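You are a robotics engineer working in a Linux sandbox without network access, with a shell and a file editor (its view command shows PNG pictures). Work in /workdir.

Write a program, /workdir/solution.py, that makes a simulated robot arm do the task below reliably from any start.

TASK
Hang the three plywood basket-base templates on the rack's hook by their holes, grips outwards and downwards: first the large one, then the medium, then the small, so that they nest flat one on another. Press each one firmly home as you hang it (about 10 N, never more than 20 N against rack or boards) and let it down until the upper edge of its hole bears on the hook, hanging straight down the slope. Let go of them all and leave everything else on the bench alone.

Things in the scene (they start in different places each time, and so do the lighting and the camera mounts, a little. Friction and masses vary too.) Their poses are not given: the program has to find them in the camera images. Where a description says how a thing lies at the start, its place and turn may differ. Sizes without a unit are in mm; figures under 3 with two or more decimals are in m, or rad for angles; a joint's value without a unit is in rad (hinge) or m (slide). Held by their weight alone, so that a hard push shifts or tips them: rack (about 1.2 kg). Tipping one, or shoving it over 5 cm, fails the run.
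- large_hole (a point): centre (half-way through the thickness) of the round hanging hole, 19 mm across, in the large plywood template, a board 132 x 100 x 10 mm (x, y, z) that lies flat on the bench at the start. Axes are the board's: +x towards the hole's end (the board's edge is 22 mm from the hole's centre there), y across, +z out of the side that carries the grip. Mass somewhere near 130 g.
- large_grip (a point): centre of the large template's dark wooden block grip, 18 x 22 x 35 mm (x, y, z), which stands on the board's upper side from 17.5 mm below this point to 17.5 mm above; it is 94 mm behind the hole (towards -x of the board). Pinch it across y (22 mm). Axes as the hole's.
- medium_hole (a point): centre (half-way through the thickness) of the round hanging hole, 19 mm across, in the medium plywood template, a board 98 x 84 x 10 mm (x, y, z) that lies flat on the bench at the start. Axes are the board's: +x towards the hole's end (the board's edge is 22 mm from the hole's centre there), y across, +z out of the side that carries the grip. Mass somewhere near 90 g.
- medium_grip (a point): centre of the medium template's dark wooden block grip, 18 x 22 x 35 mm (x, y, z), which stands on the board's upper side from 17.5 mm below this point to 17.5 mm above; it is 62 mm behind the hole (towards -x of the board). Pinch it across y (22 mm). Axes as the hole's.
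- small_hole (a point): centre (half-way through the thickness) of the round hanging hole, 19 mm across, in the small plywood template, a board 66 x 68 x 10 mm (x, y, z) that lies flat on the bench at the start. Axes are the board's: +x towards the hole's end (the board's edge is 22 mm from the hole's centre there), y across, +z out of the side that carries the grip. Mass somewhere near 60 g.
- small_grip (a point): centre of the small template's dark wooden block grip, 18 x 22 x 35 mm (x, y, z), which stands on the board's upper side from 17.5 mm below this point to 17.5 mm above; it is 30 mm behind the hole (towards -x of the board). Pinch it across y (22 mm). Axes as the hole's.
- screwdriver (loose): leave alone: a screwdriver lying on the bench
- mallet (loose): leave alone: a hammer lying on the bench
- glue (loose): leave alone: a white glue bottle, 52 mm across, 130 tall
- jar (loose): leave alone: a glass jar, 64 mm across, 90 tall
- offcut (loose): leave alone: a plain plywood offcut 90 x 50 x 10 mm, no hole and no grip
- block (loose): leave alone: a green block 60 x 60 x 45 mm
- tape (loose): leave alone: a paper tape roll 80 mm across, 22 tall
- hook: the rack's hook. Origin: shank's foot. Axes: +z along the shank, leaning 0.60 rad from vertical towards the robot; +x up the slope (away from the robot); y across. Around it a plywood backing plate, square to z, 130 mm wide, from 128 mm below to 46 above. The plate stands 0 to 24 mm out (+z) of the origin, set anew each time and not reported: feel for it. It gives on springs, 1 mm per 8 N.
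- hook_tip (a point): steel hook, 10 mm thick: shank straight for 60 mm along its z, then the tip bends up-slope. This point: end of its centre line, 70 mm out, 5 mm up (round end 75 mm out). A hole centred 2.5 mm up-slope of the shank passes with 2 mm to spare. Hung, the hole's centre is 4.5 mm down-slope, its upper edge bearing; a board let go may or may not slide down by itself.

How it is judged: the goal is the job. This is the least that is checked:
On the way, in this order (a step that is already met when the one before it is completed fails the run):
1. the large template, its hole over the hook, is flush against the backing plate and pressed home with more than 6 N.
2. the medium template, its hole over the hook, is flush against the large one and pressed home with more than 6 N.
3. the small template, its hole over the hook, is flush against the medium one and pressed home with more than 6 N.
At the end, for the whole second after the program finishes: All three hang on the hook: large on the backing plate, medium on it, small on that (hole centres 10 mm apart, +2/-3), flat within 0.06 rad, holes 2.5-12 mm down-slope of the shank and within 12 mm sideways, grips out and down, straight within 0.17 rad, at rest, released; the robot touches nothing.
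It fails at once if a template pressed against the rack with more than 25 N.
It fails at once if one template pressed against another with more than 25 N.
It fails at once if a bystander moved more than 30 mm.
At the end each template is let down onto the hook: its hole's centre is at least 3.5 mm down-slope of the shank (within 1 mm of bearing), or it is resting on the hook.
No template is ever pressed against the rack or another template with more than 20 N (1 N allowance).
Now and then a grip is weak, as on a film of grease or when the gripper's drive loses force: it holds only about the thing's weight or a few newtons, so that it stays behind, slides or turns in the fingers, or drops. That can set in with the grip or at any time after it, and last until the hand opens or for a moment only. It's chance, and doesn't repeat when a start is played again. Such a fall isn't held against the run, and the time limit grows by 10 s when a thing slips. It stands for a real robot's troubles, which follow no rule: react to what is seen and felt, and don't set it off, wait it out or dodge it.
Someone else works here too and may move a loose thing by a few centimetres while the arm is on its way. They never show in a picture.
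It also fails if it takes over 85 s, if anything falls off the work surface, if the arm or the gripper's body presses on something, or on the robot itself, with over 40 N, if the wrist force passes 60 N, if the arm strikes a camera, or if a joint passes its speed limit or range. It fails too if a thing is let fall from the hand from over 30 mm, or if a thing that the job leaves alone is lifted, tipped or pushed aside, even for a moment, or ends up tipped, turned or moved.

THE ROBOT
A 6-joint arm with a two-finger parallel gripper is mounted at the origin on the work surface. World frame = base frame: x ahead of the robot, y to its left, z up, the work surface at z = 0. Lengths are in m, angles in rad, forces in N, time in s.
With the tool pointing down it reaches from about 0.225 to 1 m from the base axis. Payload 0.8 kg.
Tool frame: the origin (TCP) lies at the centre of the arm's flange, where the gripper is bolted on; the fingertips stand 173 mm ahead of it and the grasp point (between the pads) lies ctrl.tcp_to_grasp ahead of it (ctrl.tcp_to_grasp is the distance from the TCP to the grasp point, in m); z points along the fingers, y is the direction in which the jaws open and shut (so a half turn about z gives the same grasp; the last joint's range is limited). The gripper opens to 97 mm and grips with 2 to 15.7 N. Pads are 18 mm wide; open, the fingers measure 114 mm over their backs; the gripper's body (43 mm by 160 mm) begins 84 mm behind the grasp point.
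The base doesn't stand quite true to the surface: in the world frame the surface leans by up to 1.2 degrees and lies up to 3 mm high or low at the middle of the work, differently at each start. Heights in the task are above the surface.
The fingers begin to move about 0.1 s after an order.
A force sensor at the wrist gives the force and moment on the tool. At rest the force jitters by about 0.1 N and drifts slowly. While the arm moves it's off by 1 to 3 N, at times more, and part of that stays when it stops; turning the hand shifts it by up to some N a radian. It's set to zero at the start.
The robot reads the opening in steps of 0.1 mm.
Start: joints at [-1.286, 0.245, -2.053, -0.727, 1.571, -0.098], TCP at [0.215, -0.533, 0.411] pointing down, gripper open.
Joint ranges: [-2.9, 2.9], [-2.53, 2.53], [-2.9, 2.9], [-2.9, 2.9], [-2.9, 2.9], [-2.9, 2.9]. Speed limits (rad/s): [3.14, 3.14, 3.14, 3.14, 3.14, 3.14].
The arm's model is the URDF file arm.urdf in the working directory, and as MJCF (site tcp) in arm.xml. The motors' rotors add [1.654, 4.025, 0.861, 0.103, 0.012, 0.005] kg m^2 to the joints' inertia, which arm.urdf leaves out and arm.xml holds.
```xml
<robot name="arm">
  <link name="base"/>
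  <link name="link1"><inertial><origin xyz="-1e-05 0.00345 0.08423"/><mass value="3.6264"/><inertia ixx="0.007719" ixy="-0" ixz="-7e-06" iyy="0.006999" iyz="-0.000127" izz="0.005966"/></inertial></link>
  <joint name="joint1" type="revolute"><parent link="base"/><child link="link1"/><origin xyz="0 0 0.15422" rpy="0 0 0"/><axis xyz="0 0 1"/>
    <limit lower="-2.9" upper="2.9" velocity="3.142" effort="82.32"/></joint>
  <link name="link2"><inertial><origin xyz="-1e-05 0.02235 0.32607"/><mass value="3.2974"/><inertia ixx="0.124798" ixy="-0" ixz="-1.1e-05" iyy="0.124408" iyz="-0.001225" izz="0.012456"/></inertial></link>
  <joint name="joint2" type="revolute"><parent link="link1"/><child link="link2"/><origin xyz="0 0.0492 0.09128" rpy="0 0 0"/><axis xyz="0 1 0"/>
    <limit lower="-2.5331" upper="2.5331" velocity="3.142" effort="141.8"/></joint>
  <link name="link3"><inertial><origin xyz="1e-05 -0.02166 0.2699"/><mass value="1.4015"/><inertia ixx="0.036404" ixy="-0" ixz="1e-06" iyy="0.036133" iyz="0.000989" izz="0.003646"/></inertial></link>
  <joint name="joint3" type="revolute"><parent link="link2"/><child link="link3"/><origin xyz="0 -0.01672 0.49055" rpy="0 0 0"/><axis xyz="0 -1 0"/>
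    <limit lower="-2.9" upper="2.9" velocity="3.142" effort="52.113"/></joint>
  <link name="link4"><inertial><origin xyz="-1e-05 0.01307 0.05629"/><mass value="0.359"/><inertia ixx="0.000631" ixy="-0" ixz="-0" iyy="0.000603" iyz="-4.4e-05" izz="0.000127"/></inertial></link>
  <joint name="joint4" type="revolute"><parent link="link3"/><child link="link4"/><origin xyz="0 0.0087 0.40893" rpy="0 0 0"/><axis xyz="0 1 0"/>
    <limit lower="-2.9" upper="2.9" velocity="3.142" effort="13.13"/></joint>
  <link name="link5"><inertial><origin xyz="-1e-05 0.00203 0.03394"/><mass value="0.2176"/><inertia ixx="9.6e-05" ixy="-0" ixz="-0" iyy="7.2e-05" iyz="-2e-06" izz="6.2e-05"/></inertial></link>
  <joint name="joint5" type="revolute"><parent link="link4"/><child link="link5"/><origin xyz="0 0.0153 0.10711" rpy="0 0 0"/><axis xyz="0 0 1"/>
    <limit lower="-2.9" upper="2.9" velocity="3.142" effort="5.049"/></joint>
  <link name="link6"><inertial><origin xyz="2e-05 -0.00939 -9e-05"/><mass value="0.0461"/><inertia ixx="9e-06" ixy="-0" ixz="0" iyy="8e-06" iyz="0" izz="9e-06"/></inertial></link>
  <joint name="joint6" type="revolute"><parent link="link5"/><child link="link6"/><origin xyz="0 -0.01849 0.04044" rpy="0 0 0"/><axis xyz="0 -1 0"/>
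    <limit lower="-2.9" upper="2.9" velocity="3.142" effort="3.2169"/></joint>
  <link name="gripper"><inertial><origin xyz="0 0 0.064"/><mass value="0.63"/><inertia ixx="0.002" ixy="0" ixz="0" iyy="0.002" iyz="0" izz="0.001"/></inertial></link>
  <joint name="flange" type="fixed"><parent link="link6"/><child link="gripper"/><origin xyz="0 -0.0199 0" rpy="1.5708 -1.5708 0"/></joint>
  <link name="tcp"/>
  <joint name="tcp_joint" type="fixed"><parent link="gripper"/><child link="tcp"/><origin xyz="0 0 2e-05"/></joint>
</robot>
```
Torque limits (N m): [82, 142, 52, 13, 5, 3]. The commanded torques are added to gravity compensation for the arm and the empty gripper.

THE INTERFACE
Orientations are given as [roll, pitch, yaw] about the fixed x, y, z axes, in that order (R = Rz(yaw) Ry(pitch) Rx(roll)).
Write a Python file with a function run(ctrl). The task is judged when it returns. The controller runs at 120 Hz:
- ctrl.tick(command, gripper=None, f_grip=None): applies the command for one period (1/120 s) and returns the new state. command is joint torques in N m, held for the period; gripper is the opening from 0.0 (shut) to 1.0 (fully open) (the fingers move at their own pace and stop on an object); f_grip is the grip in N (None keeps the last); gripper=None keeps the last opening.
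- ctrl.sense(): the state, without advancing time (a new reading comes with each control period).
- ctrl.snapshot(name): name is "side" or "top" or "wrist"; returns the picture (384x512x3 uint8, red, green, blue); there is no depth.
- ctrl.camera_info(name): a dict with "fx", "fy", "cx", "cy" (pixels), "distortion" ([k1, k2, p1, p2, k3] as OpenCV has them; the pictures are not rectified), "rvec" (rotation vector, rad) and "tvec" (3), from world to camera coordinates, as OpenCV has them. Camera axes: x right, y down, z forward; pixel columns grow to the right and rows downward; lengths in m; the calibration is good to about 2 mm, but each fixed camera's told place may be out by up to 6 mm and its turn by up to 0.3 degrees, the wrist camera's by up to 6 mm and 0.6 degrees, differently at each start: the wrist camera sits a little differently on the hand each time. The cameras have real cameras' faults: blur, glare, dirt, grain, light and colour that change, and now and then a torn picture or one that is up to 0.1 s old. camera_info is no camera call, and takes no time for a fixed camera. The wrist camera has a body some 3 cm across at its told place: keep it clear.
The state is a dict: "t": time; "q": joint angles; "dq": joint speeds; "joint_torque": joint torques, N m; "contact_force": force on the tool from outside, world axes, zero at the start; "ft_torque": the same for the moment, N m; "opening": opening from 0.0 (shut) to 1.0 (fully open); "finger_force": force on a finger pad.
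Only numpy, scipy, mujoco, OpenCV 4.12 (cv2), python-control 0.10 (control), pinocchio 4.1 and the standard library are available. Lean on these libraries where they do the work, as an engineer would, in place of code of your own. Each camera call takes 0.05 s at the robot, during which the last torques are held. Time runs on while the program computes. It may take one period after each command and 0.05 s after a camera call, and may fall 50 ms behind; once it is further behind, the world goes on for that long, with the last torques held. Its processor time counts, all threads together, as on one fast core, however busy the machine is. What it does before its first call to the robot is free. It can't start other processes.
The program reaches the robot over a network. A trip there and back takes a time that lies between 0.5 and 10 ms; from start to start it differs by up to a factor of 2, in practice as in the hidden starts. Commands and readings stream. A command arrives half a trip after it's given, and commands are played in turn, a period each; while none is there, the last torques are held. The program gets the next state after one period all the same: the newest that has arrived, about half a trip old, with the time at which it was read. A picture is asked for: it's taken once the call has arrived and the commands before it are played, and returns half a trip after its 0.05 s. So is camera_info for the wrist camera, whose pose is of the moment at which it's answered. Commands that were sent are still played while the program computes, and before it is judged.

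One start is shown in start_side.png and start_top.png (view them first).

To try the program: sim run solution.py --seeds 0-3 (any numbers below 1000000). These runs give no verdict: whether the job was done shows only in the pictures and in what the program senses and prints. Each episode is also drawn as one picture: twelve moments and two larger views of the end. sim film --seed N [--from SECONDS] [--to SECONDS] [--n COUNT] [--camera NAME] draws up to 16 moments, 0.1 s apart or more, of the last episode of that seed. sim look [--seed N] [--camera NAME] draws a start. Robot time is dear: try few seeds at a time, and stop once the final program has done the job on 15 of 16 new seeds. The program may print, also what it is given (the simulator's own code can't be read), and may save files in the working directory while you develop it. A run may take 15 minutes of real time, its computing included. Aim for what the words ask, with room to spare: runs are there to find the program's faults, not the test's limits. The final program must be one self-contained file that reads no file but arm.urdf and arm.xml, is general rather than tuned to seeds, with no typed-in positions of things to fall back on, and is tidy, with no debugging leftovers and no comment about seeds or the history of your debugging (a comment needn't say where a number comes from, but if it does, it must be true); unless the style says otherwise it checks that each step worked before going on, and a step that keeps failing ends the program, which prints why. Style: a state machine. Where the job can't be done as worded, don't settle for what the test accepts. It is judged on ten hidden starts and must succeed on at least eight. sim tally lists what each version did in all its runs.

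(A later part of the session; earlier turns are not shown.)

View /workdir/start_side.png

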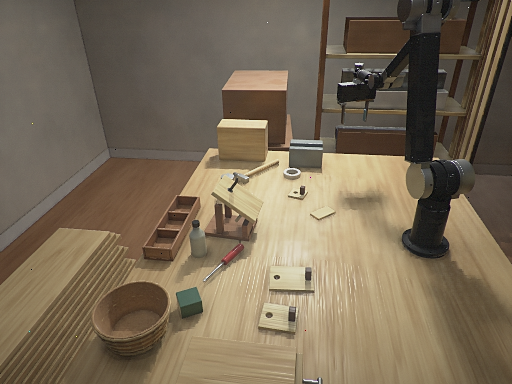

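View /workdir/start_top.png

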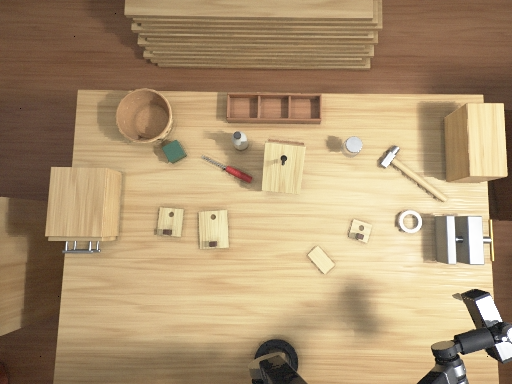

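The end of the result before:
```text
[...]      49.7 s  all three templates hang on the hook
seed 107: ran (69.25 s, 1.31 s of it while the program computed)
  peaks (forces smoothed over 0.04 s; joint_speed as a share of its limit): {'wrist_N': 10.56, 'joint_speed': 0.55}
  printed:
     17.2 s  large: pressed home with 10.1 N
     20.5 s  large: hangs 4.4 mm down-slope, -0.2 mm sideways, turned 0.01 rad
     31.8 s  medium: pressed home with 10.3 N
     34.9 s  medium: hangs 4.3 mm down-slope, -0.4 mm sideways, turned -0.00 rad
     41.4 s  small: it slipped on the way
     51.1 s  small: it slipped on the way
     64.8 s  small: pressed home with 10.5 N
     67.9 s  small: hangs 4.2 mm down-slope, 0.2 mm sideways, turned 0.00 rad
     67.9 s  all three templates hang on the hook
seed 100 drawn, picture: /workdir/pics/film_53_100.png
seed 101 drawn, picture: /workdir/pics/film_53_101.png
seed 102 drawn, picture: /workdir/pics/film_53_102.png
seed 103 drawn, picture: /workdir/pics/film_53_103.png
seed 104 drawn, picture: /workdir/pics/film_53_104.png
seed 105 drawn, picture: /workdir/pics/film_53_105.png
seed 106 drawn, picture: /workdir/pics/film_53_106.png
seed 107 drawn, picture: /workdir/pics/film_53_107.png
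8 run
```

```bash
cd /workdir; sim film --seed 107 --from 38.6 --to 52 --n 16 --camera wrist; python -c "
import cv2,numpy as np
I=[cv2.imread(f'pics/film_53_{s}.png')[675:] for s in range(100,108)]
I=[cv2.resize(i,None,fx=.8,fy=.8,interpolation=cv2.INTER_AREA) for i in I]
cv2.imwrite('m.png',np.vstack([np.hstack(I[i:i+2]) for i in range(0,8,2)]))"; cp $(ls -t pics/part* | head -1) p.png
```

View /workdir/m.png

View /workdir/p.png

```text
picture: /workdir/pics/part_1_107.png
```

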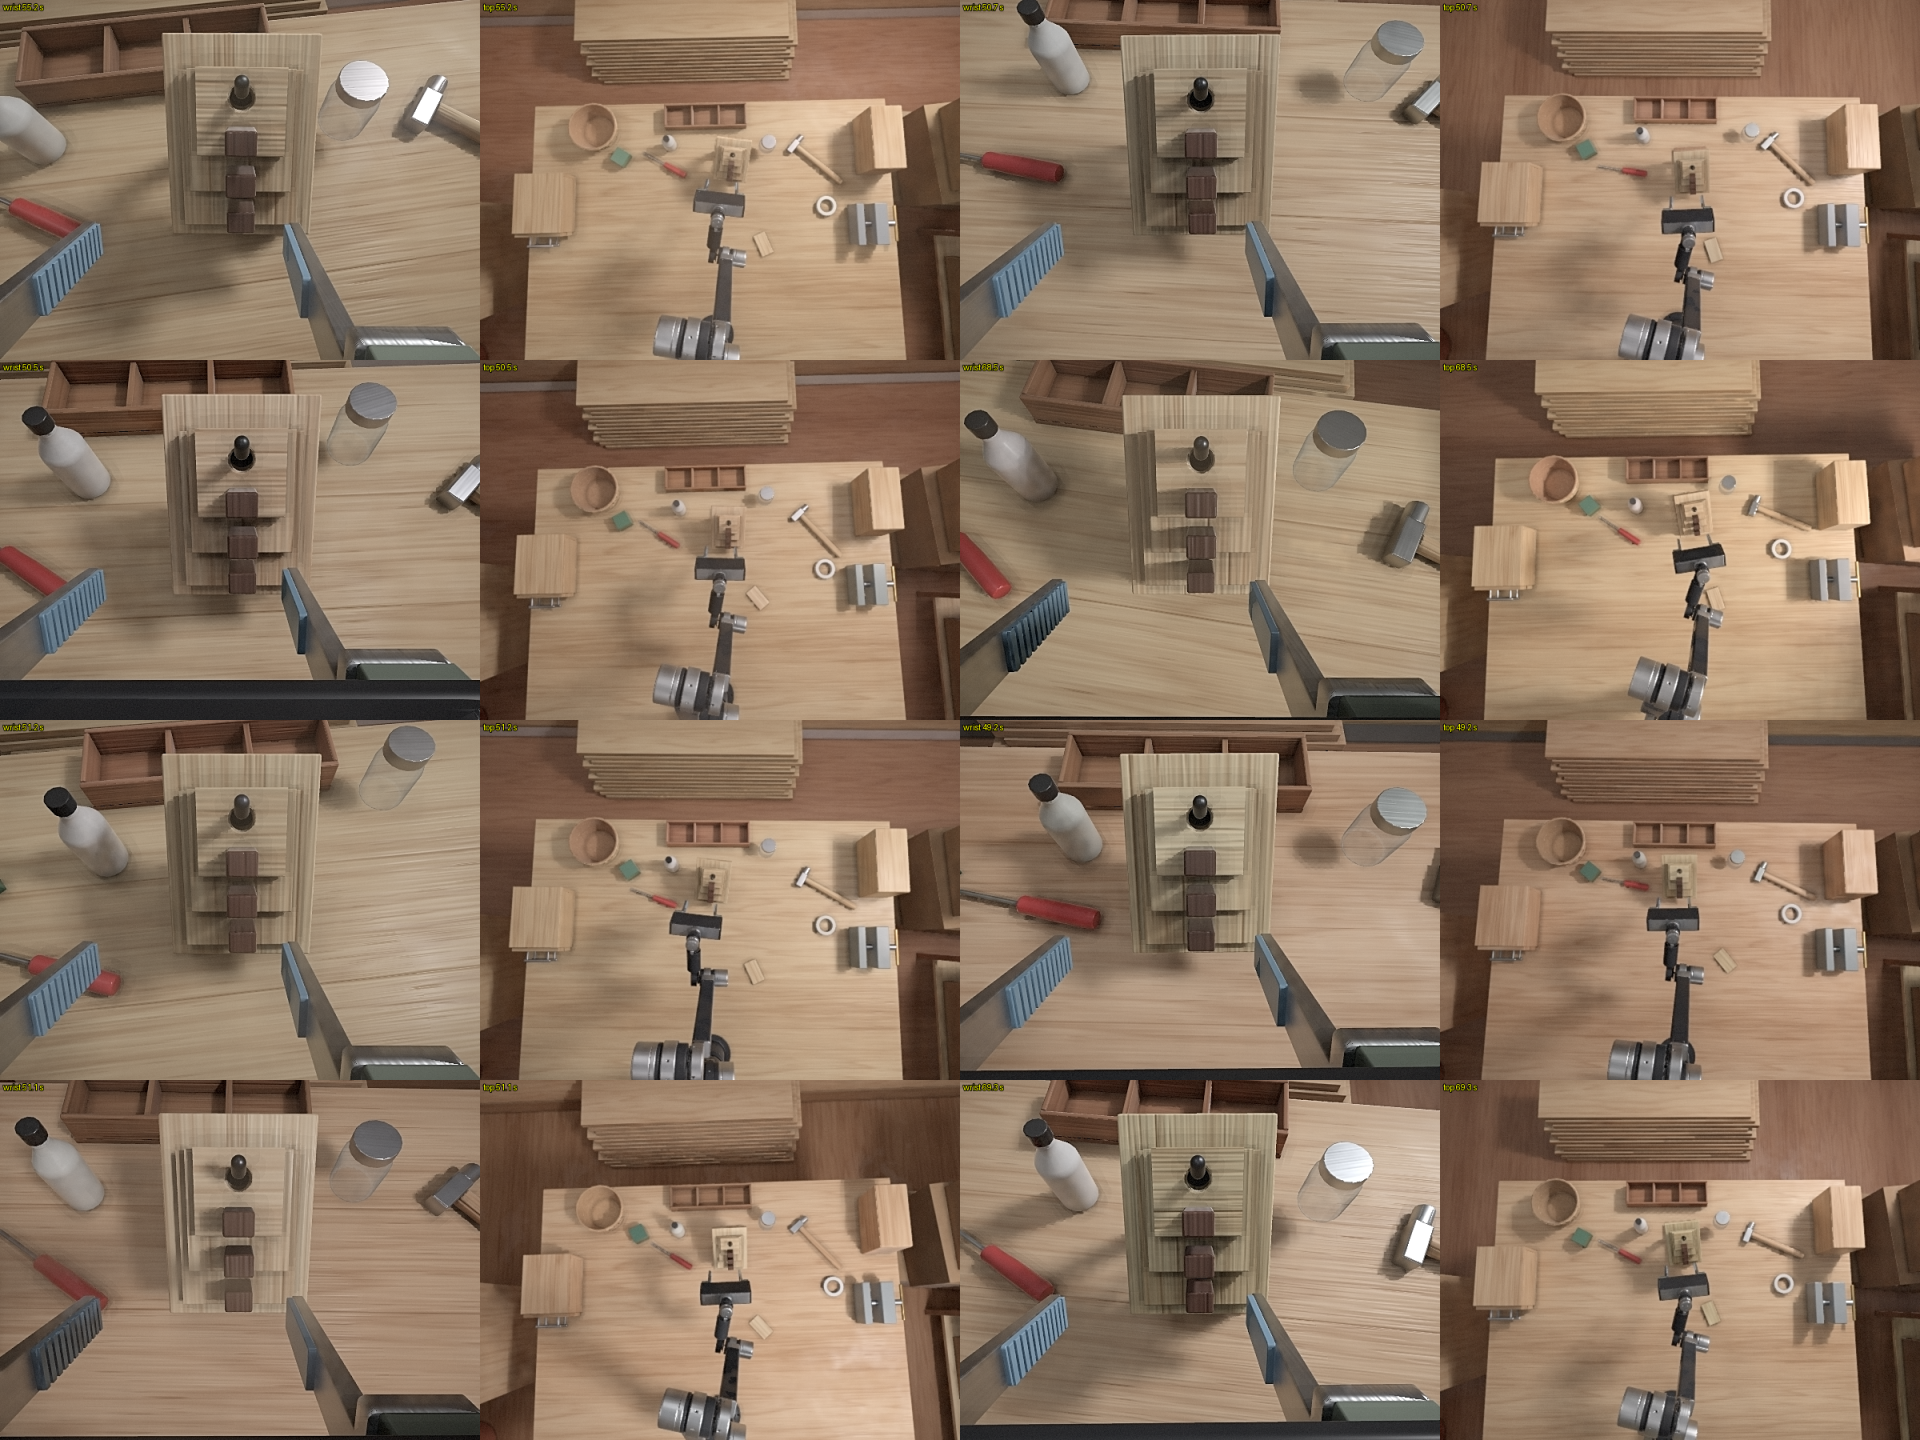

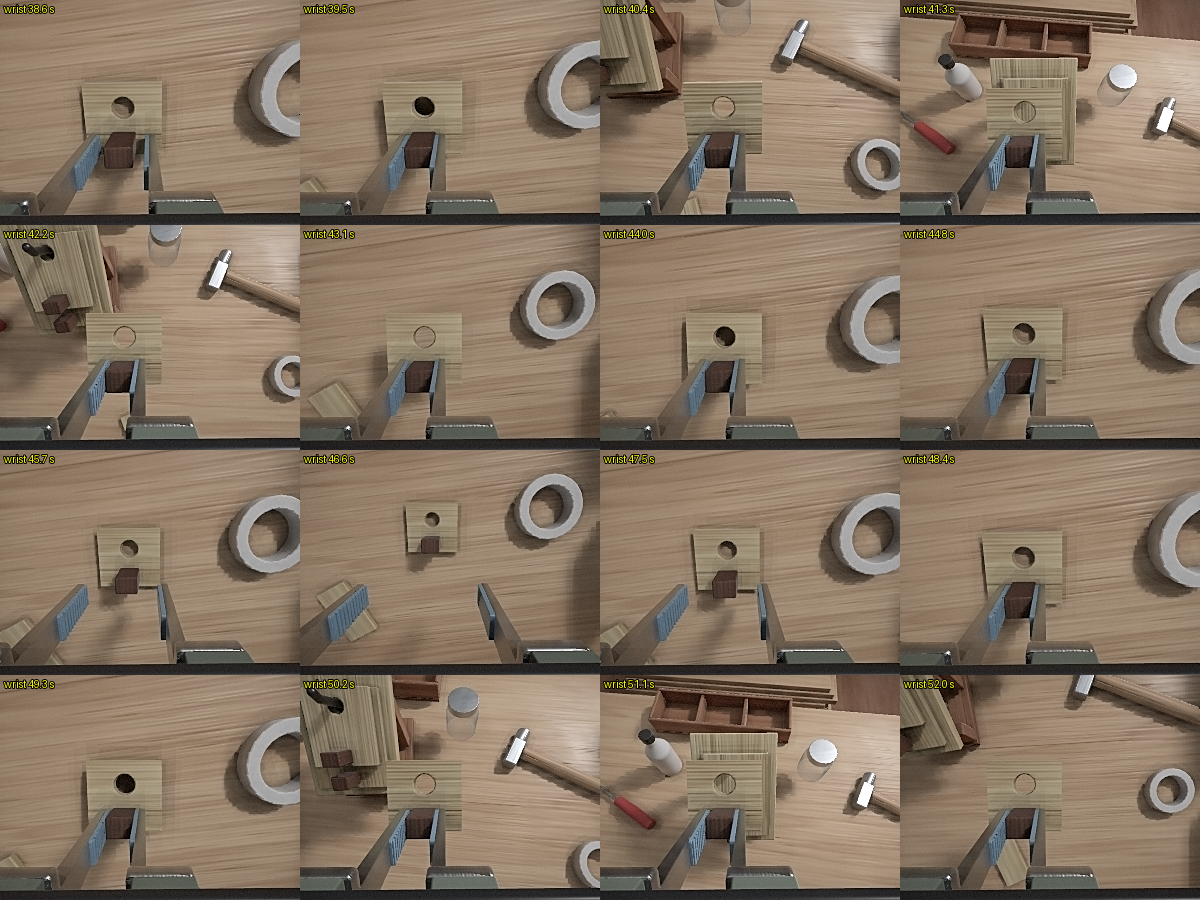

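```bash
cd /workdir; md5sum solution.py; sim run solution.py --seeds 108-115
```

```text
a76adb7cf0671ac3cb7491d6f7079d54  solution.py
seed 108: ran (48.63 s, 1.17 s of it while the program computed)
  peaks (forces smoothed over 0.04 s; joint_speed as a share of its limit): {'wrist_N': 10.1, 'joint_speed': 0.55}; upsets: ['large was moved 27 mm at 5.8 s']
  printed:
     16.4 s  large: pressed home with 10.1 N
     19.6 s  large: hangs 4.4 mm down-slope, -0.0 mm sideways, turned 0.01 rad
     30.2 s  medium: pressed home with 10.3 N
     33.4 s  medium: hangs 4.4 mm down-slope, -0.1 mm sideways, turned 0.01 rad
     44.0 s  small: pressed home with 10.3 N
     47.3 s  small: hangs 4.5 mm down-slope, -0.1 mm sideways, turned 0.01 rad
     47.3 s  all three templates hang on the hook
seed 109: ran (54.48 s, 1.49 s of it while the program computed)
  peaks (forces smoothed over 0.04 s; joint_speed as a share of its limit): {'wrist_N': 10.31, 'joint_speed': 0.55}
  printed:
     17.2 s  large: pressed home with 10.0 N
     20.2 s  large: hangs 4.5 mm down-slope, 0.9 mm sideways, turned 0.00 rad
     24.9 s  medium: it slipped when lifted
     36.4 s  medium: pressed home with 10.1 N
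     39.4 s  medium: hangs 4.6 mm down-slope, 0.4 mm sideways, turned 0.00 rad
     50.0 s  small: pressed home with 9.9 N
     53.1 s  small: hangs 4.2 mm down-slope, 0.3 mm sideways, turned -0.01 rad
     53.1 s  all three templates hang on the hook
seed 110: ran (49.53 s, 1.11 s of it while the program computed)
  peaks (forces smoothed over 0.04 s; joint_speed as a share of its limit): {'wrist_N': 9.87, 'joint_speed': 0.55}
  printed:
     16.9 s  large: pressed home with 10.0 N
     20.0 s  large: hangs 4.5 mm down-slope, -0.1 mm sideways, turned 0.00 rad
     31.4 s  medium: pressed home with 9.9 N
     34.5 s  medium: hangs 4.3 mm down-slope, 0.0 mm sideways, turned 0.00 rad
     45.1 s  small: pressed home with 9.8 N
     48.2 s  small: hangs 4.3 mm down-slope, -0.0 mm sideways, turned 0.01 rad
     48.2 s  all three templates hang on the hook
seed 111: ran (50.83 s, 1.17 s of it while the program computed)
  peaks (forces smoothed over 0.04 s; joint_speed as a share of its limit): {'wrist_N': 11.09, 'joint_speed': 0.55}
  printed:
     17.7 s  large: pressed home with 10.2 N
     20.9 s  large: hangs 4.5 mm down-slope, -0.2 mm sideways, turned 0.00 rad
     32.3 s  medium: pressed home with 10.0 N
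     35.5 s  medium: hangs 4.3 mm down-slope, -0.1 mm sideways, turned 0.00 rad
     46.4 s  small: pressed home with 10.2 N
     49.5 s  small: hangs 4.3 mm down-slope, 0.4 mm sideways, turned -0.00 rad
     49.5 s  all three templates hang on the hook
seed 112: ran (50.05 s, 1.15 s of it while the program computed)
  peaks (forces smoothed over 0.04 s; joint_speed as a share of its limit): {'wrist_N': 9.95, 'joint_speed': 0.55}
  printed:
     17.3 s  large: pressed home with 10.1 N
     20.6 s  large: hangs 4.3 mm down-slope, -0.4 mm sideways, turned 0.00 rad
     31.8 s  medium: pressed home with 10.0 N
     34.8 s  medium: hangs 4.5 mm down-slope, -0.3 mm sideways, turned 0.00 rad
     45.7 s  small: pressed home with 10.2 N
     48.7 s  small: hangs 4.2 mm down-slope, 0.0 mm sideways, turned -0.00 rad
     48.7 s  all three templates hang on the hook
seed 113: ran (49.58 s, 1.27 s of it while the program computed)
  peaks (forces smoothed over 0.04 s; joint_speed as a share of its limit): {'wrist_N': 10.16, 'joint_speed': 0.55}
  printed:
     17.9 s  large: pressed home with 9.9 N
     20.5 s  large: hangs 4.7 mm down-slope, -1.5 mm sideways, turned 0.00 rad
     31.6 s  medium: pressed home with 10.1 N
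     34.8 s  medium: hangs 4.4 mm down-slope, -0.6 mm sideways, turned 0.00 rad
     45.0 s  small: pressed home with 10.5 N
     48.2 s  small: hangs 5.8 mm down-slope, -0.1 mm sideways, turned 0.00 rad
     48.2 s  all three templates hang on the hook
seed 114: ran (59.99 s, 1.24 s of it while the program computed)
  peaks (forces smoothed over 0.04 s; joint_speed as a share of its limit): {'wrist_N': 11.07, 'joint_speed': 0.55}
  printed:
     16.4 s  large: pressed home with 9.9 N
     19.6 s  large: hangs 5.0 mm down-slope, 0.5 mm sideways, turned 0.01 rad
     32.4 s  medium: pressed home with 10.0 N
     35.4 s  medium: hangs 4.7 mm down-slope, 0.6 mm sideways, turned -0.00 rad
     41.7 s  small: it slipped on the way
     55.5 s  small: pressed home with 10.2 N
     58.6 s  small: hangs 4.8 mm down-slope, -0.0 mm sideways, turned -0.00 rad
     58.6 s  all three templates hang on the hook
seed 115: ran (53.41 s, 1.44 s of it while the program computed)
  peaks (forces smoothed over 0.04 s; joint_speed as a share of its limit): {'wrist_N': 10.01, 'joint_speed': 0.55}
  printed:
     18.3 s  large: pressed home with 10.1 N
     21.6 s  large: hangs 4.6 mm down-slope, -0.1 mm sideways, turned 0.00 rad
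     32.6 s  medium: pressed home with 10.0 N
     35.8 s  medium: hangs 4.5 mm down-slope, -0.3 mm sideways, turned 0.00 rad
     48.9 s  small: pressed home with 9.8 N
     52.0 s  small: hangs 4.2 mm down-slope, -0.0 mm sideways, turned -0.00 rad
     52.0 s  all three templates hang on the hook
seed 108 drawn, picture: /workdir/pics/film_61_108.png
seed 109 drawn, picture: /workdir/pics/film_61_109.png
seed 110 drawn, picture: /workdir/pics/film_61_110.png
seed 111 drawn, picture: /workdir/pics/film_61_111.png
seed 112 drawn, picture: /workdir/pics/film_61_112.png
seed 113 drawn, picture: /workdir/pics/film_61_113.png
seed 114 drawn, picture: /workdir/pics/film_61_114.png
seed 115 drawn, picture: /workdir/pics/film_61_115.png
8 run
```

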